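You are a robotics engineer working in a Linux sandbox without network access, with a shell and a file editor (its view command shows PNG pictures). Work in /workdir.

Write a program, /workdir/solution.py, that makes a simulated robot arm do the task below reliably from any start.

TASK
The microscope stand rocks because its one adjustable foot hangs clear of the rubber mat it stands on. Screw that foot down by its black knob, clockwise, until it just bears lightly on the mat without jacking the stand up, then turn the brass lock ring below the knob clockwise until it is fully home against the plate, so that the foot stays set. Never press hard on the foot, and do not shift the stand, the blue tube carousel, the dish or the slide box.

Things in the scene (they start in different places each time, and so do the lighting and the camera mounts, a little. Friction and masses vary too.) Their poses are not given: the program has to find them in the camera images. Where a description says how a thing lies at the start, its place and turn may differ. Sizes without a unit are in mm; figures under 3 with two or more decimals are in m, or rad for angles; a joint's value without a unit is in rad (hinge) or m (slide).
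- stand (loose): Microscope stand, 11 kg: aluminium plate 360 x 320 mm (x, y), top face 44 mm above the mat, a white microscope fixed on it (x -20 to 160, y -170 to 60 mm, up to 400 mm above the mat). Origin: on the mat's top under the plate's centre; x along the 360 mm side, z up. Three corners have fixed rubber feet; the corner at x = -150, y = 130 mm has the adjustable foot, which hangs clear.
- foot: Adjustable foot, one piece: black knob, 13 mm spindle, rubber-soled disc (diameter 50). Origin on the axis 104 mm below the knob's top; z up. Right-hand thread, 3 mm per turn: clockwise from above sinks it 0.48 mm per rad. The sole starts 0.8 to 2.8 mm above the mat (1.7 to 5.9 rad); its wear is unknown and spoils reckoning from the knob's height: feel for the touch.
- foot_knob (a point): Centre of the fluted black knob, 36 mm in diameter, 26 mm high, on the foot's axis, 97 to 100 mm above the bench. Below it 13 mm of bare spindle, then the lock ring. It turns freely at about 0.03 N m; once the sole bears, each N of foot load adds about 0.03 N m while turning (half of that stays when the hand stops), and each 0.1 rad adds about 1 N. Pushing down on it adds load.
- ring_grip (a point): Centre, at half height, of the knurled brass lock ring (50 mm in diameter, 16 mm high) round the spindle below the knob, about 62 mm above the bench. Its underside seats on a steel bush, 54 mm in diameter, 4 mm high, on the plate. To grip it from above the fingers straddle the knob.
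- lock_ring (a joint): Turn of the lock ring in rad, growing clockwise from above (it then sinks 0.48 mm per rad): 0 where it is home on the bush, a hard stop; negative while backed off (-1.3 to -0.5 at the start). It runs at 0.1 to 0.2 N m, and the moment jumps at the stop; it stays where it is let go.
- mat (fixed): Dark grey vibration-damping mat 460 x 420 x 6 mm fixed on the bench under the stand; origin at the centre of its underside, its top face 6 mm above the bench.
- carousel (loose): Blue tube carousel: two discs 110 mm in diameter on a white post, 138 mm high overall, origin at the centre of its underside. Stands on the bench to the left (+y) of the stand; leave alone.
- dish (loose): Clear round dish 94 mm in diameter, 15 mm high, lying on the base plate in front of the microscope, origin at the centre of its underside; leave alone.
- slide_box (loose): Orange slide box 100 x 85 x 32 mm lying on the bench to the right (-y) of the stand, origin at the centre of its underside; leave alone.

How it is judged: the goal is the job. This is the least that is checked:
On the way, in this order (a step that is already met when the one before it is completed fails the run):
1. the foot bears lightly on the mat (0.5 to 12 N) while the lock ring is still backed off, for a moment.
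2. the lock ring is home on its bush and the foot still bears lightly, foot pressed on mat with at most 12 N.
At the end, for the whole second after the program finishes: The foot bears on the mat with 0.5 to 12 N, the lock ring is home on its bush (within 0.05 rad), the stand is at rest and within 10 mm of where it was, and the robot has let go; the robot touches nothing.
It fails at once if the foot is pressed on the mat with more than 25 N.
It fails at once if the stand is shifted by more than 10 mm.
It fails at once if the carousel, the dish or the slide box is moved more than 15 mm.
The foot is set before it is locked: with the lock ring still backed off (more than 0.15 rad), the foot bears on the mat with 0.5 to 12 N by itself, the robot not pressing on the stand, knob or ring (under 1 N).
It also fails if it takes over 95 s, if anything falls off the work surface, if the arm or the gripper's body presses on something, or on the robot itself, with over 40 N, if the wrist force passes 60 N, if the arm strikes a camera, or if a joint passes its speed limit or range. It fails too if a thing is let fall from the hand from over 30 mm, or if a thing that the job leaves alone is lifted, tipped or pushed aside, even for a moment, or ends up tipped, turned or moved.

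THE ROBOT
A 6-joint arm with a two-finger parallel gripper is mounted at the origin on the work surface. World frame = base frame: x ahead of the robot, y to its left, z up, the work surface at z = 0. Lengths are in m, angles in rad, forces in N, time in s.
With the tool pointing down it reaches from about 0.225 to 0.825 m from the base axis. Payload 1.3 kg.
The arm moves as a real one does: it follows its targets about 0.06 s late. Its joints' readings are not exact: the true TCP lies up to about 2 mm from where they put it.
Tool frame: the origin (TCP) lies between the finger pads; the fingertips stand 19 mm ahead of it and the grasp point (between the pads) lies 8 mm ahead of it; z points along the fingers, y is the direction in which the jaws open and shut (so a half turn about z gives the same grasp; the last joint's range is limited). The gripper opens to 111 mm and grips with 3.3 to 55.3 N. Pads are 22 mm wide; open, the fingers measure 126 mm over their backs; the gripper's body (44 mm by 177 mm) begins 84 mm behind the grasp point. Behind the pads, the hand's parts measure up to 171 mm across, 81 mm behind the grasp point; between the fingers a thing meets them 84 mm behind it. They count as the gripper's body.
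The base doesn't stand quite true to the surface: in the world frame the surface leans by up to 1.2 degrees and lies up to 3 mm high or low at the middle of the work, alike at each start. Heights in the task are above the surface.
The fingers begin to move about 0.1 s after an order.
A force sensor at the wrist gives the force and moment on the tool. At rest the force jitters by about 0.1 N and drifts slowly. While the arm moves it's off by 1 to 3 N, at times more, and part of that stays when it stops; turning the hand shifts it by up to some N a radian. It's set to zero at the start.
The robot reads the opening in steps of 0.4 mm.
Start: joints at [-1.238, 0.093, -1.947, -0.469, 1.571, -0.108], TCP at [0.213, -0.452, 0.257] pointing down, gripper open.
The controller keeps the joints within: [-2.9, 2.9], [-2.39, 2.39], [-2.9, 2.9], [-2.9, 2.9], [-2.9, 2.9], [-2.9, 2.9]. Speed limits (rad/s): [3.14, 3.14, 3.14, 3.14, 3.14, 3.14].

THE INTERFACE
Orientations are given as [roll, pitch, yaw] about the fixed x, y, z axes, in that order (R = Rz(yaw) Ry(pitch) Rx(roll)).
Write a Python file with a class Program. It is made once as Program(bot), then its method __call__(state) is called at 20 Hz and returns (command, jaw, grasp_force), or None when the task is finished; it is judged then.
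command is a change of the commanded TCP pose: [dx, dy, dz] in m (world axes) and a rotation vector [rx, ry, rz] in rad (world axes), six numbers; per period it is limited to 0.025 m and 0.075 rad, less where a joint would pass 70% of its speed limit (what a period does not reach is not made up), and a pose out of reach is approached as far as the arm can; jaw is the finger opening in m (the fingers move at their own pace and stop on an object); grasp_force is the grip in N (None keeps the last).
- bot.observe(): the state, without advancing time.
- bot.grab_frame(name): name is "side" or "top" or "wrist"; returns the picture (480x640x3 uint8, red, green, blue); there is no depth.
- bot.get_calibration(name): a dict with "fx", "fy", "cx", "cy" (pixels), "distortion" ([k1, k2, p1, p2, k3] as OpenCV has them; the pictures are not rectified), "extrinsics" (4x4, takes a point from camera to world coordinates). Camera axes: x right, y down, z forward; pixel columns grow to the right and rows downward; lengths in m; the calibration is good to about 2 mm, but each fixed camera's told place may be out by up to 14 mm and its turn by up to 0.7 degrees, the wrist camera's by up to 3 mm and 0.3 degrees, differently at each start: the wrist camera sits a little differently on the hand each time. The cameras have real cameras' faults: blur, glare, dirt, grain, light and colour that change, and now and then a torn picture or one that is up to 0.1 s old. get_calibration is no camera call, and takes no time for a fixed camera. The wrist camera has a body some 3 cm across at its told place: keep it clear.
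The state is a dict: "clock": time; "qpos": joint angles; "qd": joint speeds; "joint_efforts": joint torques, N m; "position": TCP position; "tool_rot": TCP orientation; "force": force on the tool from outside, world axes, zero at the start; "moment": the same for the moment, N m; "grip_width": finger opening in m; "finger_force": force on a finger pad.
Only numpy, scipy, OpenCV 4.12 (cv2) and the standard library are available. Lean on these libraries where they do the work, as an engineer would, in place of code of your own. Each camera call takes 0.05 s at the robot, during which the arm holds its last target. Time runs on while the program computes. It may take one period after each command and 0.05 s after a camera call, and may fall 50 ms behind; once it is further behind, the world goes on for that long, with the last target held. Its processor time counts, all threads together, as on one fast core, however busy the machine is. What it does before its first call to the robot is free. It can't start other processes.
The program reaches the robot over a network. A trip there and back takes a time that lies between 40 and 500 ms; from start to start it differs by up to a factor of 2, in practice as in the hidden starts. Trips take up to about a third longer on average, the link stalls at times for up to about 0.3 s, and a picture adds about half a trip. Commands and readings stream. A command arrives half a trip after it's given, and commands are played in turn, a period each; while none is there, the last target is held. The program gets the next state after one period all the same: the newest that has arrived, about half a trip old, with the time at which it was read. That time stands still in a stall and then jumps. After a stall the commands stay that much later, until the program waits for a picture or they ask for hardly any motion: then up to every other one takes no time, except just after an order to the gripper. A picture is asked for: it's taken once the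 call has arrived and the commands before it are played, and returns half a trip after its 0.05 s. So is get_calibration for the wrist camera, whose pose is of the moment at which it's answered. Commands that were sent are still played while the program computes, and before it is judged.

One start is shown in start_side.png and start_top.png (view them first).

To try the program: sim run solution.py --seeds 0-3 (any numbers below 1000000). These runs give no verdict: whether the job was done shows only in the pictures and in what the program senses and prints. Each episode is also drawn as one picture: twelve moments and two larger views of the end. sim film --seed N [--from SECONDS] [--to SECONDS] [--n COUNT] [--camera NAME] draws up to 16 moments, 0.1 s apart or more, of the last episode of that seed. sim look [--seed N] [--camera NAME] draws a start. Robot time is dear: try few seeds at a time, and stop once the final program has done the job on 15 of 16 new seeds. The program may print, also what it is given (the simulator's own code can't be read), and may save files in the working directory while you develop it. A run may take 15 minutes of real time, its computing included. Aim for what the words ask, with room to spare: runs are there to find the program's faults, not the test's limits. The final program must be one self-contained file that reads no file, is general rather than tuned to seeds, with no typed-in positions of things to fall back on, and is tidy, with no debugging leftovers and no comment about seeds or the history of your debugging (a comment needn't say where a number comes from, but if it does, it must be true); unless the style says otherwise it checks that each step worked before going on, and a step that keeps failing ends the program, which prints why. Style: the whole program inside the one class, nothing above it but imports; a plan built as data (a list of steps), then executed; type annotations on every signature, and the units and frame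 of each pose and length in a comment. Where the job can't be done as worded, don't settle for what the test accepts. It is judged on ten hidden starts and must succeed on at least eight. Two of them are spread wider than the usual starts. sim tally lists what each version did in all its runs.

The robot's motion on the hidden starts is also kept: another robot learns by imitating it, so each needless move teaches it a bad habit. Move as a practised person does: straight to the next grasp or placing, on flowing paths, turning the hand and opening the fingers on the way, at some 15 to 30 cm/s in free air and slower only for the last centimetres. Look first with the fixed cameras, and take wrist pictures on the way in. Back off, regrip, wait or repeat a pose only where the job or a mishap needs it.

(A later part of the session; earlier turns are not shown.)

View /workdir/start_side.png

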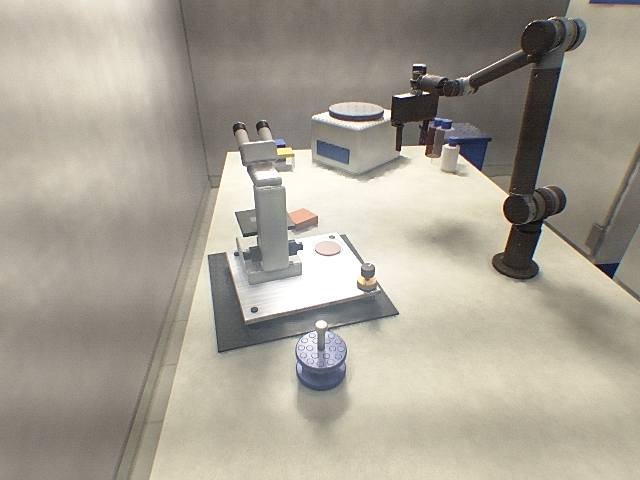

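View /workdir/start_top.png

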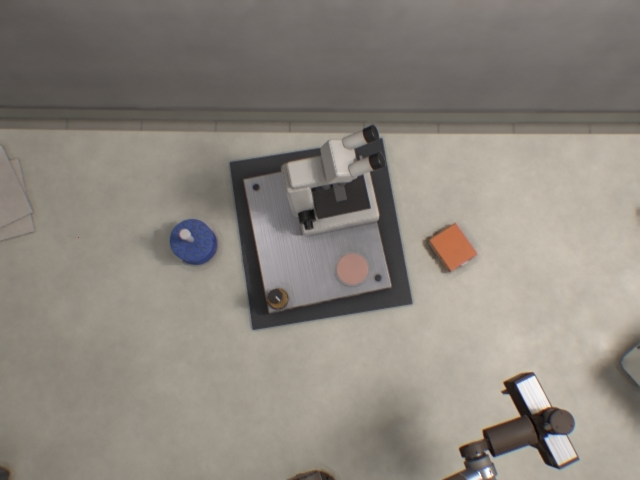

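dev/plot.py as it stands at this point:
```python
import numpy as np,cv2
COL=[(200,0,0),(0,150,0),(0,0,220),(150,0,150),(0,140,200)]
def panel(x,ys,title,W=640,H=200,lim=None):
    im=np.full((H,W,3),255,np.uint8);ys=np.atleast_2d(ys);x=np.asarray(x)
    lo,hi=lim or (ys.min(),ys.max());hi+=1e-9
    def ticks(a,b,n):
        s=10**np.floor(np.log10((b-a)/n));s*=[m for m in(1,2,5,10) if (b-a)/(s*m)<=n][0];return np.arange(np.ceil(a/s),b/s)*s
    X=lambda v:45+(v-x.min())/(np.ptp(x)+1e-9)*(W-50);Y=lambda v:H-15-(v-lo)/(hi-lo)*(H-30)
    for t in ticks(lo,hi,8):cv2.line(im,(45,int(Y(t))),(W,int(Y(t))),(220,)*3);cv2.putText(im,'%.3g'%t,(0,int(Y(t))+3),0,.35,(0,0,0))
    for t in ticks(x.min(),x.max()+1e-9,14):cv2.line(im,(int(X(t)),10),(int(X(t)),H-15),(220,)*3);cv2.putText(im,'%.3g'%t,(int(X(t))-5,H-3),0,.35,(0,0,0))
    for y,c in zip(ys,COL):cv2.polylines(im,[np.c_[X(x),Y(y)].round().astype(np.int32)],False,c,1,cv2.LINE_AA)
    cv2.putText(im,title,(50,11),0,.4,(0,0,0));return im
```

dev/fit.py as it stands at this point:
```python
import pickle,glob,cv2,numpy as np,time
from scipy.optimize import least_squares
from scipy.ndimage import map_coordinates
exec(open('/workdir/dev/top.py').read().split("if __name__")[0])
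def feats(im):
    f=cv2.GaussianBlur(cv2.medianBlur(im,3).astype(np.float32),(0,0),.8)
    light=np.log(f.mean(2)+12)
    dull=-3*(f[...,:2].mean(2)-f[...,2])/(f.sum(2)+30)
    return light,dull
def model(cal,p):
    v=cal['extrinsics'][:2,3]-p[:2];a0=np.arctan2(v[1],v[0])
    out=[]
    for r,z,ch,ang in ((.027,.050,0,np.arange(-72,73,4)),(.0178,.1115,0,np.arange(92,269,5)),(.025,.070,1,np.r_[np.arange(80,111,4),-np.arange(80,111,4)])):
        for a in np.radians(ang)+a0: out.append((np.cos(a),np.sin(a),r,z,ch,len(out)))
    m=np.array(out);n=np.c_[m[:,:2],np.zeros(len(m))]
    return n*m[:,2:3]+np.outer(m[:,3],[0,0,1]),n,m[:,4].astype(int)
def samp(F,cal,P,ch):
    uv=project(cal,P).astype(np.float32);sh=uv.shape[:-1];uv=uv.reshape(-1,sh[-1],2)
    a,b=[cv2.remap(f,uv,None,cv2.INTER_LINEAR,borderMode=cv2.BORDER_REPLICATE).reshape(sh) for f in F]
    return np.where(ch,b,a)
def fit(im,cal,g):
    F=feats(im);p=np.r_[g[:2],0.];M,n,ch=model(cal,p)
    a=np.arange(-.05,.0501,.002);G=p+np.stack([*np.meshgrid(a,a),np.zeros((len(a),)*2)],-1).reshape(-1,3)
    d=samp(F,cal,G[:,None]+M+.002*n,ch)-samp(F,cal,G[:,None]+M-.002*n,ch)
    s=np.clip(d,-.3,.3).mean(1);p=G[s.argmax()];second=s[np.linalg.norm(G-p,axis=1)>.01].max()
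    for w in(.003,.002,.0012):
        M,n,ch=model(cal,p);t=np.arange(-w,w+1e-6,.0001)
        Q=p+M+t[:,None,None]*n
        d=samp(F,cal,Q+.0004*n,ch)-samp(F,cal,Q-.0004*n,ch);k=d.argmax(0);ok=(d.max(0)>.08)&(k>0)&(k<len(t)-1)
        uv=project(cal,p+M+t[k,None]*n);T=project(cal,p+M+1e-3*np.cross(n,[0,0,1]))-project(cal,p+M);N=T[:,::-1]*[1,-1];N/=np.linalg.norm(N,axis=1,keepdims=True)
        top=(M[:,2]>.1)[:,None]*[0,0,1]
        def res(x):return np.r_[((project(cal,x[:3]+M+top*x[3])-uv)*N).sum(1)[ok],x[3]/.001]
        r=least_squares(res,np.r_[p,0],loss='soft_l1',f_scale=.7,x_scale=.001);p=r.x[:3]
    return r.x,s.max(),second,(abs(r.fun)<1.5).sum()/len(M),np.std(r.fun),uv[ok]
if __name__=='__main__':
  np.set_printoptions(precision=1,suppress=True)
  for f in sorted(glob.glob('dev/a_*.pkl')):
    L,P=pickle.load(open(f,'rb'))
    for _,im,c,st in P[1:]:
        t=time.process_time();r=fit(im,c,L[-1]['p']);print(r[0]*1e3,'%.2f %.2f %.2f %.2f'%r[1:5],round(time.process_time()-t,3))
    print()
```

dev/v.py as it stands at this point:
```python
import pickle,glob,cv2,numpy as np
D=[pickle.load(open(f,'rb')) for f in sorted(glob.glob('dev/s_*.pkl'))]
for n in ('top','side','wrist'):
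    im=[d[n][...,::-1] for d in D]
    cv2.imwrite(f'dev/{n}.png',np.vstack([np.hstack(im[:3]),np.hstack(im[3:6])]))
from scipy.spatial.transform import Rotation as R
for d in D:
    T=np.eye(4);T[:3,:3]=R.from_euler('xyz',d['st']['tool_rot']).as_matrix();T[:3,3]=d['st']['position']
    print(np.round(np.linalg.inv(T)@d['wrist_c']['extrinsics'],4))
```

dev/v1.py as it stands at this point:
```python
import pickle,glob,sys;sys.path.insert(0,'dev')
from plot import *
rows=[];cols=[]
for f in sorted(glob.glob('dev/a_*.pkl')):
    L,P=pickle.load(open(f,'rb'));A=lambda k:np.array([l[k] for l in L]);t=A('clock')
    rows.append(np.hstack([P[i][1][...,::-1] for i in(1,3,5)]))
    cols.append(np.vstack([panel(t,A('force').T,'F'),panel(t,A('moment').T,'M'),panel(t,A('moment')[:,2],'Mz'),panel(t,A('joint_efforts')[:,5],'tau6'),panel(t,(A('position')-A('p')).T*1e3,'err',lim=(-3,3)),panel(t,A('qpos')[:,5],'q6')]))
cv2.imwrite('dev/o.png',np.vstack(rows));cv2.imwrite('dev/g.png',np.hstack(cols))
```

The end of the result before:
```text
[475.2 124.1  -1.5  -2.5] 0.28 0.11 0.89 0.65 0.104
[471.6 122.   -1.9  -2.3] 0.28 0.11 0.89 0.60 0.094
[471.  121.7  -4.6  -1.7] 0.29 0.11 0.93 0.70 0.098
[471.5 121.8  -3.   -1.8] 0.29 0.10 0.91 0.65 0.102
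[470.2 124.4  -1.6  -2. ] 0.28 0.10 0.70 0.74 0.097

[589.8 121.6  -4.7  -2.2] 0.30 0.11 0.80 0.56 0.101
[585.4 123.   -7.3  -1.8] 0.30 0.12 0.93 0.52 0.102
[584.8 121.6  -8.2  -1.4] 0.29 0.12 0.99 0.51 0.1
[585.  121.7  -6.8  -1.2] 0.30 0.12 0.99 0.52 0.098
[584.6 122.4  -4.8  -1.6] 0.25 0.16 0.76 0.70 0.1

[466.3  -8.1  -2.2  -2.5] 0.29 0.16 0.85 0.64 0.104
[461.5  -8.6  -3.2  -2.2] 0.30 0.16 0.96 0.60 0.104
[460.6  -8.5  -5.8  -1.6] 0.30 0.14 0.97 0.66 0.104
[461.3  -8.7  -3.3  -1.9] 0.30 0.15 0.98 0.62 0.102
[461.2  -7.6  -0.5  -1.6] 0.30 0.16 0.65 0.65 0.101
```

```bash
cd /workdir; cat dev/base.txt > dev/p2.py; cat >> dev/p2.py <<'E'
exec(open('/workdir/dev/fit.py').read().split("if __name__==")[0].replace('if __name__','if __name__'))
class Program(Base):
    name='b'
    def turn(s,thr,rate,maxa):
        m=[];y0=s.yaw
        while s.st['qpos'][5]<2.7 and y0-s.yaw<maxa:
            m.append(s.st['moment'][2]-s.m0)
            if np.median(m[-3:])>thr or np.linalg.norm(s.st['force'])>25: print('stop',y0-s.yaw,m[-3:],s.st['force']);return
            yield s.to(s.p-[0,0,.00048*rate/20],s.yaw-rate/20)
    def run(s):
        im,c=s.pic('top');v,yaw,p=mat(im,c);co,si=np.cos(yaw),np.sin(yaw)
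        foot=p[:2]+np.array([[co,-si],[si,co]])@[-.15,.13];print(foot,yaw)
        Y=np.arctan2(foot[1],foot[0])+2.7
        yield from s.move([*foot,.16],Y,3.5,[.25,-.1,.27])
        yield from s.wait(.5);s.jaw=.06
        r=fit(*s.pic(),foot);print(r[:5]);k=r[0][:3]
        yield from s.move(k+[0,0,.1065],Y,.8)
        yield from s.wait(1);s.m0=s.st['moment'][2];s.pic()
        s.tag='grip';s.jaw=0.02;s.f=10
        yield from s.wait(1.5);s.pic()
        p=s.p.copy()
        for d in np.eye(3)*.0007:
            yield from s.move(p+d,Y,.2);yield from s.wait(.6)
            yield from s.move(p,Y,.2);yield from s.wait(.6)
        s.tag='turn';yield from s.turn(.19,.8,6)
        s.tag='';yield from s.wait(1);s.pic()
        s.jaw=.07;yield from s.wait(.6)
        yield from s.move(k+[0,0,.078],s.yaw+max(0,s.st['qpos'][5]-.8),1.5)
        yield from s.wait(1);s.m0=s.st['moment'][2];s.pic()
        s.tag='grip';s.jaw=0.03;s.f=20
        yield from s.wait(1.5);s.pic()
        s.tag='turn';yield from s.turn(.4,.5,1.8)
        s.tag='';yield from s.wait(1);s.pic()
        s.jaw=.07;yield from s.wait(.6)
        yield from s.move(k+[0,0,.16],s.yaw,.8);yield from s.wait(.5);s.pic()
E
sim run dev/p2.py --seeds 0,4
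cat > dev/v3.py <<'E'
import pickle,glob,sys;sys.path.insert(0,'dev')
from plot import *
cols=[]
for f in sorted(glob.glob('dev/b_*.pkl'))[-2:]:
    L,P=pickle.load(open(f,'rb'));L=L[100:];A=lambda k:np.array([l[k] for l in L]);t=A('clock')
    pn=lambda *a,**k:panel(t,*a,W=950,**k)
    cols.append(np.vstack([pn(A('force').T,'F'),pn(A('moment').T,'M'),pn(A('moment')[:,2],'Mz'),pn(A('finger_force'),'ff'),pn(A('grip_width')*1e3,'w',lim=(33,53)),pn((A('position')-A('p')).T*1e3,'err',lim=(-1.5,1.5)),pn(A('qpos')[:,5],'q6')]))
cv2.imwrite('dev/g.png',np.hstack(cols))
E
python3 dev/v3.py
```

View /workdir/dev/g.png

```text
seed 0: ran (25.87 s, 0.21 s of it while the program computed)
  peaks (forces smoothed over 0.04 s; joint_speed as a share of its limit): {'wrist_N': 25.09, 'joint_speed': 0.34}
  printed:
    [0.4772 0.1123] 0.3141592653589793
    (array([ 0.472 ,  0.1219, -0.0027, -0.0019]), np.float32(0.28329426), np.float32(0.10245612), np.float64(0.9213483146067416), np.float64(0.6548708276781852))
    stop 1.0000000000000009 [np.float64(0.09509601013074834), np.float64(0.08381997362163493), np.float64(0.09967298484146048)] [-16.1221 -13.5325  13.9154]
    stop 0.1999999999999993 [np.float64(0.17815729250049675), np.float64(0.18466133752645428), np.float64(0.18520651502737204)] [-16.4941  -7.867   17.1723]
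seed 4: ran (30.87 s, 0.18 s of it while the program computed)
  peaks (forces smoothed over 0.04 s; joint_speed as a share of its limit): {'wrist_N': 18.42, 'joint_speed': 0.45}
  printed:
    [0.5653 0.1183] -0.20943951023931956
    (array([ 0.5856,  0.1218, -0.0061, -0.0017]), np.float32(0.29764158), np.float32(0.120000504), np.float64(0.9887640449438202), np.float64(0.4745383269121964))
    stop 3.9600000000000026 [np.float64(0.18589997618001608), np.float64(0.1939291465915888), np.float64(0.1925751078346326)] [-0.5024 -0.6838 -1.1069]
    stop 0.8999999999999984 [np.float64(0.18142634138116392), np.float64(0.4005638343161569), np.float64(0.7785796155598442)] [-7.7303 -1.8783  6.4989]
seed 0 drawn, picture: /workdir/pics/film_11_0.png
seed 4 drawn, picture: /workdir/pics/film_11_4.png
2 run
```

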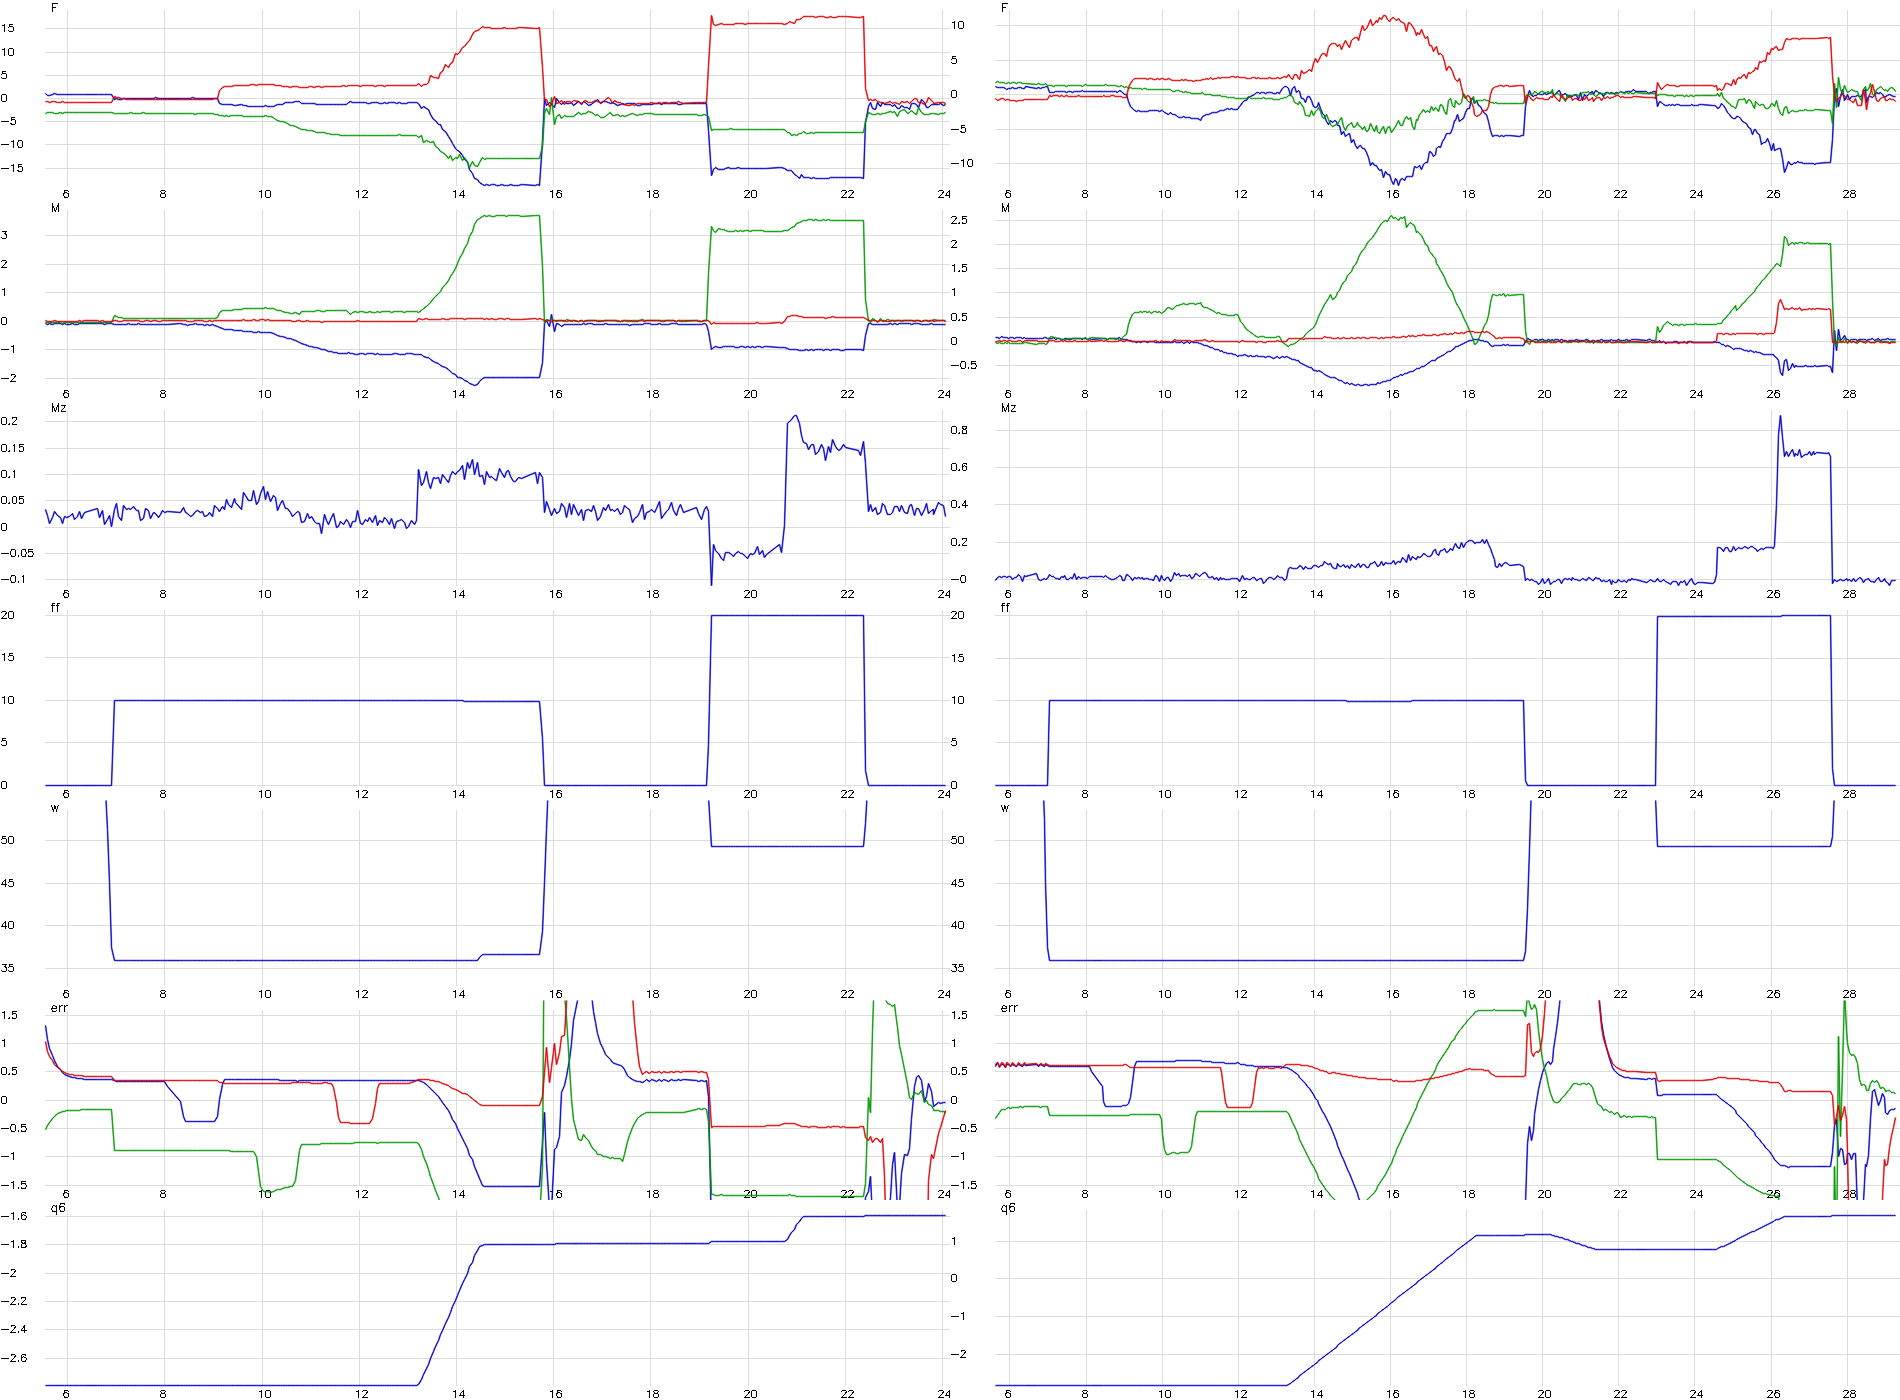

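```bash
cd /workdir; cat > solution.py <<'E'
from collections.abc import Callable, Generator
from typing import Any

import cv2
import numpy as np
from scipy.optimize import least_squares
from scipy.spatial.transform import Rotation


class Program:
    """Screws the stand's foot down until it bears lightly, then turns the lock ring home.

    Units are m, rad, N and s. Poses are in the world frame unless noted. The hand always
    points down, so its pose is a TCP position and a yaw; clockwise from above is -yaw.
    """

    # A motion yields one pose change per period; a step then returns None or what went wrong.
    Motion = Generator[np.ndarray, None, None]
    Step = Generator[np.ndarray, None, str | None]

    PERIOD = 0.05  # s
    ATTEMPTS = 3

    # The stand: m, stand frame in x and y, above the bench in z.
    MAT_HALF = np.array([0.230, 0.210])
    MAT_TOP = 0.006
    FOOT = np.array([-0.150, 0.130])
    SCOPE_LOW, SCOPE_HIGH = np.array([-0.020, -0.170]), np.array([0.160, 0.060])
    BUSH_RADIUS, BUSH_BASE = 0.027, 0.050
    RING_RADIUS, RING_TOP = 0.025, 0.070
    KNOB_RADIUS, KNOB_TOP = 0.018, 0.1115
    LEAD = 0.00048  # m sunk per rad, knob and ring alike
    LOAD_PER_TURN = 10.0  # N of foot load per rad, once the sole bears
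    MOMENT_PER_LOAD = 0.03  # N m at the knob per N of foot load

    # TCP heights: m above the bench.
    FAR_LOOK, NEAR_LOOK, AT_KNOB, AT_RING, CLEAR = 0.215, 0.145, 0.106, 0.078, 0.190

    # The hand.
    OPENING = 0.068  # m, clears both knob and ring
    HAND_RADIUS = 0.110  # m about the tool axis, wrist camera included
    SENSOR_LEVER = 0.20  # m from the pads up to the force sensor
    WRIST_END = 2.80  # rad, usable travel of the last joint either way
    LOOK_TURN = 1.3  # rad of yaw between the two wrist pictures
    RING_ROOM = 1.7  # rad of wrist travel kept for the ring
    YIELD = np.array([3e-4, 3e-4, 1e-4])  # m/s per N along world x, y, z

    def __init__(self, bot: Any) -> None:
        self.bot = bot
        self.state: dict = bot.observe()
        self.target = np.array(self.state["position"])  # m, commanded TCP position
        self.yaw = float(self.state["tool_rot"][2])  # rad, commanded, not wrapped
        self.jaw = self.OPENING  # m
        self.grip_force = 10.0  # N
        self.axis = np.zeros(3)  # m, where the foot's axis meets the bench
        self.stand_yaw = 0.0  # rad
        self.views: list[tuple] = []  # edges found in the wrist pictures
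        self.zero = np.zeros(6)  # N and N m, sensor reading with the fingers free
        self.free_moment: float | None = None  # N m, to turn the unloaded knob
        self.screwed = 0.0  # rad, clockwise turn given to the knob
        self.commands = self.execute(self.build_plan())

    def __call__(self, state: dict) -> tuple[np.ndarray, float, float] | None:
        self.state = state
        command = next(self.commands, None)
        return None if command is None else (command, self.jaw, self.grip_force)

    # ---------------------------------------------------------------- plan

    def build_plan(self) -> list[tuple[str, Callable[..., Step], tuple]]:
        """The job as (name, step, arguments); heights and diameters in m, grips in N."""
        return [
            ("find the stand", self.find_stand, ()),
            ("travel to the foot", self.travel, ()),
            ("sight the foot", self.sight_foot, (0.060,)),
            ("come closer", self.reach, (self.NEAR_LOOK, -self.WRIST_END, -self.WRIST_END)),
            ("sight the foot again", self.sight_foot, (0.012,)),
            ("reach the knob", self.reach, (self.AT_KNOB, -self.WRIST_END, self.WRIST_END)),
            ("grip the knob", self.grip, (2 * self.KNOB_RADIUS, 10.0)),
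            ("set the foot", self.set_foot, ()),
            ("let go of the knob", self.release, ()),
            ("reach the ring", self.reach,
             (self.AT_RING, -self.WRIST_END, self.WRIST_END - self.RING_ROOM)),
            ("grip the ring", self.grip, (2 * self.RING_RADIUS, 16.0)),
            ("turn the ring home", self.lock_ring, ()),
            ("let go of the ring", self.release, ()),
            ("withdraw", self.withdraw, ()),
        ]

    def execute(self, plan: list[tuple[str, Callable[..., Step], tuple]]) -> Motion:
        """Runs the steps in turn; one that keeps failing ends the job with the hand clear."""
        for name, step, arguments in plan:
            for _ in range(self.ATTEMPTS):
                fault = yield from step(*arguments)
                if fault is None:
                    break
                print(f"{name}: {fault}")
            else:
                print(f"Stopped: could not {name}: {fault}")
                yield from self.release()
                yield from self.withdraw()
                return
        print("The foot is set and locked.")

    # ---------------------------------------------------------------- steps

    def find_stand(self) -> Step:
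        """Finds the mat in a fixed camera and confirms it by the brass ring at its corner."""
        for camera in ("top", "side"):
            picture, calibration = self.bot.grab_frame(camera), self.bot.get_calibration(camera)
            centre, yaw = self.find_mat(picture, calibration)
            ring = self.find_brass(picture, calibration, centre + self.planar(yaw) @ self.FOOT)
            if ring is not None:
                self.axis, self.stand_yaw = np.append(ring, 0.0), yaw
                return None
        yield from self.hold(2)
        return "no mat with a brass ring at its corner in the fixed cameras"

    def travel(self) -> Step:
        """Flies to above the foot on the straightest curve that clears the microscope."""
        goal = self.axis + [0, 0, self.FAR_LOOK]
        away = np.append(self.planar(self.stand_yaw) @ [-1.0, 0.0], 0.0)
        vias = [(self.target + goal) / 2 + bow * away for bow in np.arange(0, 0.3, 0.02)]
        gaps = [min(self.clearance(self.curve(self.target, via, goal)), 0.03) for via in vias]
        if max(gaps) <= 0:
            return "no way past the microscope"
        # The base joint swings with the TCP's bearing and carries the hand's yaw along.
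        swing = np.arctan2(goal[1], goal[0]) - np.arctan2(self.target[1], self.target[0])
        yaw = self.yaw + swing + self.state["qpos"][5] + self.WRIST_END - self.LOOK_TURN
        yield from self.move(goal, yaw, 0.28, vias[int(np.argmax(gaps))])
        if not (yield from self.settle()) or self.miss() > 0.03:
            return "the arm did not arrive"
        # The start pose was read before the arm had settled, so take the target from here.
        self.target, self.yaw = np.array(self.state["position"]), self.measured_yaw()
        return None

    def sight_foot(self, search: float) -> Step:
        """Refines the foot's axis from a wrist picture, looking within `search` m of it."""
        picture, calibration = self.bot.grab_frame("wrist"), self.bot.get_calibration("wrist")
        view = self.find_outline(picture, calibration, search)
        if view is None:
            yield from self.hold(2)
            return "knob and ring not recognised in the wrist picture"
        self.views.append(view)
        self.axis = self.fit_axis(self.views, self.axis)[0]
        return None

    def reach(self, height: float, wrist_low: float, wrist_high: float) -> Step:
        """Goes to `height` m on the foot's axis, bringing the last joint into a range in rad."""
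        wrist = self.wrist()
        yaw = self.yaw + wrist - float(np.clip(wrist, wrist_low, wrist_high))
        yield from self.move(self.axis + [0, 0, height], yaw, 0.15)
        if not (yield from self.settle()) or self.miss() > 0.003:
            return "the arm did not arrive"
        return None

    def grip(self, diameter: float, force: float) -> Step:
        """Zeroes the force sensor and closes with `force` N on a part `diameter` m across."""
        self.jaw, self.grip_force = diameter - 0.008, force
        readings = []
        for _ in range(50):
            if self.state["finger_force"] > 0.8 * force:
                break
            if self.state["grip_width"] > diameter + 0.008 or not readings:
                readings.append(np.r_[self.state["force"], self.state["moment"]])
            yield from self.hold(1)
        self.zero = np.median(readings, axis=0)
        yield from self.hold(1)
        width = self.state["grip_width"]
        if self.state["finger_force"] > 0.8 * force and abs(width - diameter) < 0.0025:
            return None
        yield from self.release()
        if width > diameter:  # caught the wider part below
            self.axis[2] += 0.003
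            yield from self.move(self.target + [0, 0, 0.003], self.yaw, 0.05)
        return f"the fingers closed to {width * 1000:.1f} mm, not {diameter * 1000:.0f} mm"

    def set_foot(self) -> Step:
        """Turns the knob until the rising moment shows a light load, and checks that load."""
        trace: list[tuple[float, float, float]] = []  # turn in rad, moment in N m, press in N
        start, before, rate = self.yaw, self.screwed, 0.0
        while True:
            trace.append((start - self.measured_yaw(), self.moment(), self.press()))
            rise, load = self.foot_load(trace)
            if rise > 0.05 and load > 2.8:
                break
            if np.linalg.norm(self.contact_force()) > 20:
                return (yield from self.regrip(2 * self.KNOB_RADIUS, 0.0)) or "the knob binds"
            if self.screwed > 9.0:
                return "the sole has not met the mat"
            if self.wrist() >= self.WRIST_END:
                fault = yield from self.regrip(2 * self.KNOB_RADIUS, 1.3 + self.RING_ROOM)
                return fault or (yield from self.set_foot())
            rate = min(rate + 0.3, 0.9)
            yield self.screw(rate)
            self.screwed = before + start - self.yaw
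        # The hand runs on by the commands under way: a true touch keeps rising meanwhile.
        for _ in range(30):
            if self.measured_yaw() - self.yaw < 0.02:
                break
            trace.append((start - self.measured_yaw(), self.moment(), self.press()))
            yield self.screw(0.0)
        rise, load = self.foot_load(trace)
        if rise < 0.05:
            return "the moment fell away again"
        load += self.LOAD_PER_TURN * (start - self.yaw - trace[-1][0])
        if not 2.5 < load < 7.5:
            trim = (4.5 - load) / self.LOAD_PER_TURN  # rad, clockwise
            yield from self.move(self.target - [0, 0, self.LEAD * trim], self.yaw - trim, 0.05)
            yield from self.settle()
        print(f"foot screwed down {self.screwed:.2f} rad; load felt {load:.1f} N")
        return None

    def lock_ring(self) -> Step:
        """Turns the ring until the moment jumps at the stop, and checks that it holds."""
        start, rate, moments = self.yaw, 0.0, [0.0]
        while min(moments[-2:]) < 0.30:
            if self.wrist() >= self.WRIST_END or start - self.yaw > 2.0:
                fault = yield from self.regrip(2 * self.RING_RADIUS, self.RING_ROOM)
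                return fault or "no stop was felt"
            if np.linalg.norm(self.contact_force()) > 20:
                return (yield from self.regrip(2 * self.RING_RADIUS, 0.0)) or "the ring binds"
            rate = min(rate + 0.2, 0.5)
            yield self.screw(rate if moments[-1] < 0.30 else 0.0)
            moments.append(self.moment())
        for _ in range(3):
            yield self.screw(0.0)
            moments.append(self.moment())
        if np.median(moments[-3:]) < 0.27:
            return "the moment fell away again"
        print(f"ring turned {start - self.yaw:.2f} rad; stop held {moments[-1]:.2f} N m")
        return None

    def release(self) -> Step:
        """Opens the fingers until they are well clear of what they held."""
        clear = min(self.state["grip_width"] + 0.010, self.OPENING - 0.002)  # m
        self.jaw = self.OPENING
        for _ in range(50):
            if self.state["grip_width"] > clear:
                return None
            yield from self.hold(1)
        return "the fingers did not open"

    def withdraw(self) -> Step:
        """Lifts the open hand straight up, clear of the knob."""
        height = max(self.target[2], self.axis[2] + self.CLEAR)  # m
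        yield from self.move(np.append(self.target[:2], height), self.yaw, 0.20)
        return None if (yield from self.settle()) else "the arm did not come to rest"

    def regrip(self, diameter: float, unwind: float) -> Step:
        """Lets go, turns the hand back by `unwind` rad and grips the part (in m) again."""
        fault = yield from self.release()
        if fault:
            return fault
        yaw = self.yaw + min(unwind, self.wrist() + self.WRIST_END)
        yield from self.move(np.append(self.axis[:2], self.target[2]), yaw, 0.05)
        yield from self.settle()
        return (yield from self.grip(diameter, self.grip_force))

    # ---------------------------------------------------------------- motion

    def advance(self, position: np.ndarray, yaw: float) -> np.ndarray:
        """The command that takes the target to `position` (m) and `yaw` (rad)."""
        command = np.r_[position - self.target, 0.0, 0.0, yaw - self.yaw]
        self.target, self.yaw = position, yaw
        return command

    def hold(self, periods: int) -> Motion:
        for _ in range(periods):
            yield np.zeros(6)

    @staticmethod
    def curve(start: np.ndarray, via: np.ndarray, goal: np.ndarray) -> np.ndarray:
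        """Points in m along a quadratic Bezier curve."""
        u = np.linspace(0, 1, 200)[:, None]
        return (1 - u) ** 2 * start + 2 * u * (1 - u) * via + u**2 * goal

    def clearance(self, path: np.ndarray) -> float:
        """Least room in m that a TCP path leaves to the microscope and the arm's inner reach."""
        local = (path[:, :2] - self.axis[:2]) @ self.planar(self.stand_yaw) + self.FOOT
        outside = local - np.clip(local, self.SCOPE_LOW, self.SCOPE_HIGH)
        return min(np.linalg.norm(outside, axis=1).min() - self.HAND_RADIUS,
                   np.linalg.norm(path[:, :2], axis=1).min() - 0.225)

    def move(self, goal: np.ndarray, yaw: float, speed: float,
             via: np.ndarray | None = None) -> Motion:
        """Glides to `goal` (m) and `yaw` (rad) at up to `speed` m/s, bending towards `via`."""
        path = self.curve(self.target, (self.target + goal) / 2 if via is None else via, goal)
        along = np.r_[0, np.cumsum(np.linalg.norm(np.diff(path, axis=0), axis=1))]
        first_yaw = self.yaw
        cruise = max(along[-1] / speed, abs(yaw - first_yaw) / 1.45, self.PERIOD)  # s
        ramp = np.hanning(9 if via is None else 17)[1:-1]
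        pace = np.convolve(np.ones(int(np.ceil(cruise / self.PERIOD))), ramp)
        for share in np.cumsum(pace) / pace.sum():
            position = np.array([np.interp(share * along[-1], along, c) for c in path.T])
            yield self.advance(position, first_yaw + share * (yaw - first_yaw))

    def settle(self) -> Generator[np.ndarray, None, bool]:
        """Waits until the arm has played its commands and is at rest."""
        for _ in range(50):
            last = self.state
            yield from self.hold(1)
            elapsed = self.state["clock"] - last["clock"]
            moved = np.linalg.norm(self.state["position"] - last["position"])
            if (moved < 0.005 * elapsed and self.miss() < 0.03
                    and abs(self.measured_yaw() - self.yaw) < 0.03
                    and abs(self.state["qd"][5]) < 0.03):
                return True
        return False

    def screw(self, rate: float) -> np.ndarray:
        """One period of turning clockwise at up to `rate` rad/s, giving way to contact forces."""
        ahead = self.measured_yaw() - self.yaw  # rad sent but not yet seen in the readings
        turn = float(np.clip(5.0 * (0.38 - ahead), 0.0, rate)) * self.PERIOD
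        force = self.contact_force()
        shift = self.YIELD * self.PERIOD * (force - np.clip(force, -0.5, 0.5))
        shift *= np.clip((0.38 - ahead) / 0.15, 0.0, 1.0)
        self.axis[:2] += shift[:2]
        return self.advance(self.target + shift - [0, 0, self.LEAD * turn], self.yaw - turn)

    # ---------------------------------------------------------------- feeling

    def miss(self) -> float:
        """Distance in m from the TCP to its target."""
        return float(np.linalg.norm(self.state["position"] - self.target))

    def measured_yaw(self) -> float:
        """The hand's yaw in rad, on the same turn as the commanded one."""
        return self.yaw + (self.state["tool_rot"][2] - self.yaw + np.pi) % (2 * np.pi) - np.pi

    def wrist(self) -> float:
        """The last joint's angle in rad once the commands under way are played."""
        return float(self.state["qpos"][5] + self.measured_yaw() - self.yaw)

    def moment(self) -> float:
        """Moment in N m that resists a clockwise turn."""
        return float(self.state["moment"][2] - self.zero[5])

    def contact_force(self) -> np.ndarray:
        """Force on the pads in N; its level part comes from the steadier moment readings."""
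        mx, my = self.state["moment"][:2] - self.zero[3:5]
        return np.array([-my / self.SENSOR_LEVER, mx / self.SENSOR_LEVER,
                         self.state["force"][2] - self.zero[2]])

    def press(self) -> float:
        """Load in N that the hand adds to the foot by rocking the stand about its diagonal."""
        force = self.contact_force()
        outward = self.planar(self.stand_yaw) @ (self.FOOT / np.abs(self.FOOT)) / np.sqrt(2)
        return float(force[2] - force[:2] @ outward * self.AT_KNOB / np.linalg.norm(self.FOOT))

    def foot_load(self, trace: list[tuple[float, float, float]]) -> tuple[float, float]:
        """Rise in N m of the knob's moment over free running, and the foot's own load in N."""
        turn, moment, press = np.array(trace).T
        if self.free_moment is None and turn[-1] > 0.8:
            self.free_moment = float(np.median(moment[turn > 0.1]))
        free = 0.07 if self.free_moment is None else self.free_moment
        earlier = (turn > max(turn[-1] - 1.4, 0.1)) & (turn < turn[-1] - 0.7)
        if earlier.sum() > 5:  # follow the sensor's slow drift
            free = min(np.median(moment[earlier]), free + 0.04)
        rise = float(np.median(moment[-3:]) - free)
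        return rise, rise / self.MOMENT_PER_LOAD - float(np.mean(press[-5:]))

    # ---------------------------------------------------------------- seeing

    @staticmethod
    def planar(yaw: float) -> np.ndarray:
        """The 2 x 2 matrix of a turn by `yaw` rad."""
        return Rotation.from_euler("z", yaw).as_matrix()[:2, :2]

    @staticmethod
    def project(calibration: dict, points: np.ndarray) -> np.ndarray:
        """Pixels of world points (m, any leading shape); the lenses' distortion is radial."""
        pose, (k1, k2, _, _, k3) = calibration["extrinsics"], calibration["distortion"]
        local = (points - pose[:3, 3]) @ pose[:3, :3]
        ray = local[..., :2] / local[..., 2:]
        r2 = (ray**2).sum(axis=-1, keepdims=True)
        ray = ray * (1 + r2 * (k1 + r2 * (k2 + r2 * k3)))
        return ray * [calibration["fx"], calibration["fy"]] + [calibration["cx"], calibration["cy"]]

    def sample(self, image: np.ndarray, calibration: dict, points: np.ndarray) -> np.ndarray:
        """The image's values at a two-dimensional array of world points in m."""
        pixels = self.project(calibration, points).astype(np.float32)
        return cv2.remap(image, pixels, None, cv2.INTER_LINEAR, borderMode=cv2.BORDER_REPLICATE)

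    @staticmethod
    def grid(half: float, pitch: float) -> np.ndarray:
        """A level square of points about the origin, `half` m each way and `pitch` m apart."""
        ticks = np.arange(-round(half / pitch), round(half / pitch) + 1) * pitch
        x, y = np.meshgrid(ticks, ticks, indexing="ij")
        return np.dstack([x, y, np.zeros_like(x)])

    @staticmethod
    def tones(picture: np.ndarray) -> tuple[np.ndarray, np.ndarray]:
        """Log brightness and yellowness; contrasts in both depend little on the exposure."""
        rgb = cv2.GaussianBlur(cv2.medianBlur(picture, 3).astype(np.float32), (0, 0), 0.8)
        level = rgb.mean(axis=2) + 12
        return np.log(level), (rgb[..., :2].mean(axis=2) - rgb[..., 2]) / level

    def find_mat(self, picture: np.ndarray, calibration: dict) -> tuple[np.ndarray, float]:
        """Centre (x, y in m) and yaw in rad of the mat: a dark rectangle on the light bench."""
        bench = self.grid(0.7, 0.005) + [0.55, 0.0, self.MAT_TOP]  # covers the arm's reach
        light = self.sample(self.tones(picture)[0], calibration, bench)
        patch = self.grid(0.34, 0.005)[..., :2]
        middle = len(patch) // 2
        matches = []
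        for yaw in np.radians(np.arange(-90, 90, 3)):
            outside = (np.abs(patch @ self.planar(yaw)) - self.MAT_HALF).max(axis=2)
            edge = (outside * np.exp(-(outside / 0.015) ** 2)).astype(np.float32)
            edge /= np.where(edge > 0, edge[edge > 0].sum(), -edge[edge < 0].sum())
            _, score, _, (j, i) = cv2.minMaxLoc(cv2.matchTemplate(light, edge, cv2.TM_CCORR))
            matches.append((score, bench[i + middle, j + middle, :2], float(yaw)))
        return max(matches, key=lambda match: match[0])[1:]

    def find_brass(self, picture: np.ndarray, calibration: dict,
                   near: np.ndarray) -> np.ndarray | None:
        """Centre (x, y in m) of a ring-sized yellow patch close to `near`, if there is one."""
        area = self.grid(0.10, 0.002) + np.append(near, self.RING_TOP)
        yellow = self.sample(self.tones(picture)[1], calibration, area)
        patch = self.grid(0.04, 0.002)
        radius = np.linalg.norm(patch, axis=2)
        ring = (radius > 0.014) & (radius < self.RING_RADIUS)
        around = radius > self.RING_RADIUS + 0.005
        template = (ring / ring.sum() - around / around.sum()).astype(np.float32)
        _, score, _, (j, i) = cv2.minMaxLoc(cv2.matchTemplate(yellow, template, cv2.TM_CCORR))
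        middle = len(patch) // 2
        return area[i + middle, j + middle, :2] if score > 0.06 else None

    def outline(self, calibration: dict) -> tuple[np.ndarray, np.ndarray, np.ndarray]:
        """Outline points (m from the axis' base), their outward normals, and which are brass.

        The outline is the bush's near side, the knob's far side and the ring's two flanks.
        """
        dx, dy = calibration["extrinsics"][:2, 3] - self.axis[:2]
        flank = np.arange(80, 111, 4)
        arcs = [(self.BUSH_RADIUS, self.BUSH_BASE, np.arange(-72, 73, 4)),
                (self.KNOB_RADIUS, self.KNOB_TOP, np.arange(92, 269, 5)),
                (self.RING_RADIUS, self.RING_TOP, np.r_[flank, -flank])]
        radius, height, angle = np.array([(r, z, a) for r, z, span in arcs for a in span]).T
        angle = np.radians(angle) + np.arctan2(dy, dx)
        normals = np.c_[np.cos(angle), np.sin(angle), np.zeros_like(angle)]
        points = normals * radius[:, None] + np.outer(height, [0, 0, 1])
        return points, normals, height == self.RING_TOP

    def find_outline(self, picture: np.ndarray, calibration: dict, search: float) -> tuple | None:
        """A view: calibration, outline points (m), their edge pixels and the pixels' normals."""
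        light, yellow = self.tones(picture)
        points, normals, brass = self.outline(calibration)

        def contrast(at: np.ndarray, reach: float) -> np.ndarray:
            """Gain in brightness, or loss of yellow, from `reach` m inside to as far outside."""
            outer, inner = (np.where(brass, -self.sample(yellow, calibration, side),
                                     self.sample(light, calibration, side))
                            for side in (at + reach * normals, at - reach * normals))
            return outer - inner

        places = (self.axis + self.grid(search, 0.0025)).reshape(-1, 1, 3)
        scores = np.clip(contrast(places + points, 0.0025), -0.3, 0.3).mean(axis=1)
        axis = places[scores.argmax(), 0]
        for band in (0.003, 0.002, 0.0012):  # m searched either side of the outline
            offsets = np.arange(-band, band, 0.0001)
            profile = contrast(axis + points + offsets[:, None, None] * normals, 0.0004)
            best = profile.argmax(axis=0)
            found = (profile.max(axis=0) > 0.06) & (best > 0) & (best < len(offsets) - 1)
            edges = axis + points + offsets[best, None] * normals
            pixels = self.project(calibration, edges)
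            along = self.project(calibration, edges + 0.001 * np.cross(normals, [0, 0, 1])) - pixels
            across = along[:, ::-1] * [1, -1] / np.linalg.norm(along, axis=1, keepdims=True)
            view = (calibration, points[found], pixels[found], across[found])
            axis, agreeing = self.fit_axis([view], axis)
        return view if agreeing > 0.5 * len(points) and abs(axis[2]) < 0.02 else None

    def fit_axis(self, views: list[tuple], guess: np.ndarray) -> tuple[np.ndarray, int]:
        """The axis' base in m that best fits the views, and how many edge points agree.

        The knob's height and the camera's offset on the hand are fitted too: that offset
        turns with the hand while the foot stays, so views at two yaws tell them apart.
        """
        def residuals(x: np.ndarray) -> np.ndarray:
            axis, knob_rise, camera_shift = x[:3], x[3], x[4:]  # m; the shift in camera axes
            errors = []
            for calibration, points, pixels, across in views:
                placed = axis + points - calibration["extrinsics"][:3, :3] @ camera_shift
                placed[points[:, 2] == self.KNOB_TOP, 2] += knob_rise
                errors.append(((self.project(calibration, placed) - pixels) * across).sum(axis=1))
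            return np.concatenate([*errors, [knob_rise / 0.001], camera_shift / 0.003])

        fit = least_squares(residuals, np.r_[guess, np.zeros(4)], loss="soft_l1", f_scale=0.7,
                            x_scale=0.001, ftol=1e-5)
        return fit.x[:3], int((np.abs(fit.fun[:-4]) < 1.5).sum())
E
cat > dev/wrap.txt <<'E'


import pickle, time
_P = Program
class _Bot:
    def __init__(s,b): s.b=b; s.pics=[]
    def observe(s): return s.b.observe()
    def grab_frame(s,n): s.im=s.b.grab_frame(n); return s.im
    def get_calibration(s,n):
        c=s.b.get_calibration(n); s.pics.append((n,s.im,c)); return c
class Program(_P):
    def __init__(s,bot):
        s.log=[]; s.tag=''; s.ax=[]; super().__init__(_Bot(bot))
    def build_plan(s):
        def w(n,f):
            def g(*a):
                s.tag=n; r=yield from f(*a); s.ax.append((n,s.axis.copy(),s.state['clock'])); return r
            return g
        return [(n,w(n,f),a) for n,f,a in super().build_plan()]
    def __call__(s,st):
        r=super().__call__(st)
        s.log.append(dict(st,p=s.target.copy(),yaw=s.yaw,my=s.measured_yaw(),tag=s.tag,cf=s.contact_force(),press=s.press(),m=s.moment(),axis=s.axis.copy()))
        if r is None:
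            print(' '.join('%.1f'%a[2] for a in s.ax), 'standyaw %.2f'%s.stand_yaw)
            print(' | '.join('%s'%np.round(a[1]*1e3,1) for a in s.ax if a[0][:4] in('find','sigh','set ','turn')))
            pickle.dump((s.log,s.bot.pics,s.ax),open('/workdir/dev/r_%d_%d.pkl'%(time.time(),s.ax[0][1][0]*1e3),'wb'))
        return r
E
cat > dev/go.sh <<'E'
cd /workdir; mkdir -p dev/old; mv dev/r_*.pkl dev/old 2>/dev/null; cat solution.py dev/wrap.txt > dev/logged.py; sim run dev/logged.py --seeds $1 | grep -v -e drawn -e printed: | sed 's/(forces smoothed.*limit)//'; python3 dev/v4.py
E
cat > dev/v4.py <<'E'
import pickle,glob,sys;sys.path.insert(0,'dev')
from plot import *
cols=[]
for f in sorted(glob.glob('dev/r_*.pkl')):
    L,P,ax=pickle.load(open(f,'rb'));i=[k for k,l in enumerate(L) if l['tag']=='grip the knob']
    if not i: continue
    L=L[i[0]:];A=lambda k:np.array([l[k] for l in L]);t=A('clock')
    pn=lambda *a,**k:panel(t,*a,W=480,H=170,**k)
    cols.append(np.vstack([pn(np.c_[A('cf'),A('press')].T,'F,press '+f[-7:-4]),pn(A('m'),'Mz',lim=(-.05,.35)),pn((A('position')-A('position')[0]).T[:2]*1e3,'pos',lim=(-2.5,2.5)),pn((A('p')-A('position')[0]).T[:2]*1e3,'cmd',lim=(-2.5,2.5))]))
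while len(cols)%4: cols.append(np.zeros_like(cols[0]))
cv2.imwrite('dev/g.png',np.vstack([np.hstack(cols[i:i+4]) for i in range(0,len(cols),4)]))
E
cat > dev/off.py <<'E'
import pickle,glob,sys,time,numpy as np;sys.path.insert(0,'.')
from solution import Program
np.set_printoptions(precision=1,suppress=True)
s=Program.__new__(Program)
for f in sorted(glob.glob('dev/s_*.pkl')):
    d=pickle.load(open(f,'rb'))
    for n in('top','side'):
        c,y=s.find_mat(d[n],d[n+'_c']);print(n,y,s.find_brass(d[n],d[n+'_c'],c+s.planar(y)@s.FOOT)*1e3)
for f in sorted(glob.glob('dev/a_*.pkl')):
    L,P=pickle.load(open(f,'rb'));s.axis=np.r_[L[-1]['p'][:2],0];t=time.process_time()
    V=[s.find_outline(P[i][1],P[i][2],.06) for i in(2,4,5)];print((time.process_time()-t)/3*1e3)
    for v in ([0],[1],[2],[0,2],[1,2]):print(v,s.fit_axis([V[i] for i in v],s.axis)[0]*1e3)
E
python3 dev/off.py
```

```text
top 0.2617993877991494 [460.5 -22.3]
side 0.20943951023931956 [460.2 -14. ]
top 0.3141592653589793 [477.2 120.3]
side 0.3141592653589793 [475.2 147.3]
top -0.6283185307179586 [526.1  29.3]
side -0.6283185307179586 [533.1  65.3]
top 0.4188790204786391 [371.1 234.8]
side 0.4188790204786391 [391.1 230.8]
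top -0.20943951023931956 [571.3 120.3]
side -0.20943951023931956 [592.3 146.3]
top -0.15707963267948966 [430.2 175.9]
side -0.15707963267948966 [435.2 194.9]
111.96284000000004
[0] [471.7 121.9  -2.7]
[1] [471.5 121.8  -3.1]
[2] [470.2 124.5  -1.6]
[0, 2] [468.5 122.   -1.6]
[1, 2] [468.3 122.3  -2.5]
104.70671333333333
[0] [585.7 123.   -8.4]
[1] [585.  121.7  -6.8]
[2] [584.8 122.4  -5.2]
[0, 2] [585.6 122.9  -5.3]
[1, 2] [584.2 122.5  -5.6]
101.66960999999992
[0] [461.5  -8.6  -2.8]
[1] [461.3  -8.7  -3.2]
[2] [461.1  -7.7   0.4]
[0, 2] [460.5  -8.   -0.1]
[1, 2] [460.4  -7.7  -1.4]
```

```bash
cd /workdir; bash dev/go.sh 0,2,3,4
```

View /workdir/dev/g.png

```text
seed 0: ran (25.89 s, 0.24 s of it while the program computed)
  peaks : {'wrist_N': 8.35, 'joint_speed': 0.57}
    foot screwed down 7.29 rad; load felt 3.9 N
    reach the ring: the arm did not arrive
    ring turned 0.88 rad; stop held 0.69 N m
    The foot is set and locked.
    0.0 3.5 3.5 5.6 5.6 6.6 7.1 18.8 19.1 19.9 20.3 20.7 22.7 23.0 24.5 standyaw 0.31
    [477.2 120.3   0. ] | [469.4 119.6  -3.1] | [469.  121.8  -3.1] | [468.4 122.4  -3.1] | [468.3 122.3  -3.1]
seed 2: ran (19.98 s, 0.24 s of it while the program computed)
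  peaks : {'wrist_N': 16.69, 'joint_speed': 0.66}
    foot screwed down 4.27 rad; load felt 10.5 N
    ring turned 0.70 rad; stop held 0.63 N m
    The foot is set and locked.
    0.0 3.3 3.3 5.4 5.4 6.8 7.3 13.3 13.6 14.6 15.0 16.7 17.0 18.6 standyaw -0.63
    [526.1  29.3   0. ] | [512.   24.2  -3.6] | [512.   26.5  -4.6] | [509.7  26.8  -4.6] | [510.5  26.8  -4.6]
seed 3: ran (6.12 s, 0.41 s of it while the program computed)
  peaks : {'wrist_N': 1.9, 'joint_speed': 0.27}
    sight the foot: knob and ring not recognised in the wrist picture
    sight the foot: knob and ring not recognised in the wrist picture
    sight the foot: knob and ring not recognised in the wrist picture
    Stopped: could not sight the foot: knob and ring not recognised in the wrist picture
    0.0 3.1 3.5 3.9 4.3 standyaw 0.26
    [460.5 -22.3   0. ] | [460.5 -22.3   0. ] | [460.5 -22.3   0. ] | [460.5 -22.3   0. ]
seed 4: ran (17.68 s, 0.28 s of it while the program computed)
  peaks : {'wrist_N': 5.18, 'joint_speed': 0.67}
    come closer: the arm did not arrive
    foot screwed down 2.97 rad; load felt 3.6 N
    ring turned 0.88 rad; stop held 0.82 N m
    The foot is set and locked.
    0.0 3.7 3.7 5.5 5.9 5.9 7.0 7.5 11.0 11.3 12.0 12.4 14.4 14.7 16.3 standyaw -0.21
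    [571.3 120.3   0. ] | [584.1 121.8  -5.2] | [584.2 122.1  -6. ] | [583.4 122.1  -6. ] | [583.8 122.1  -6. ]
4 run
```

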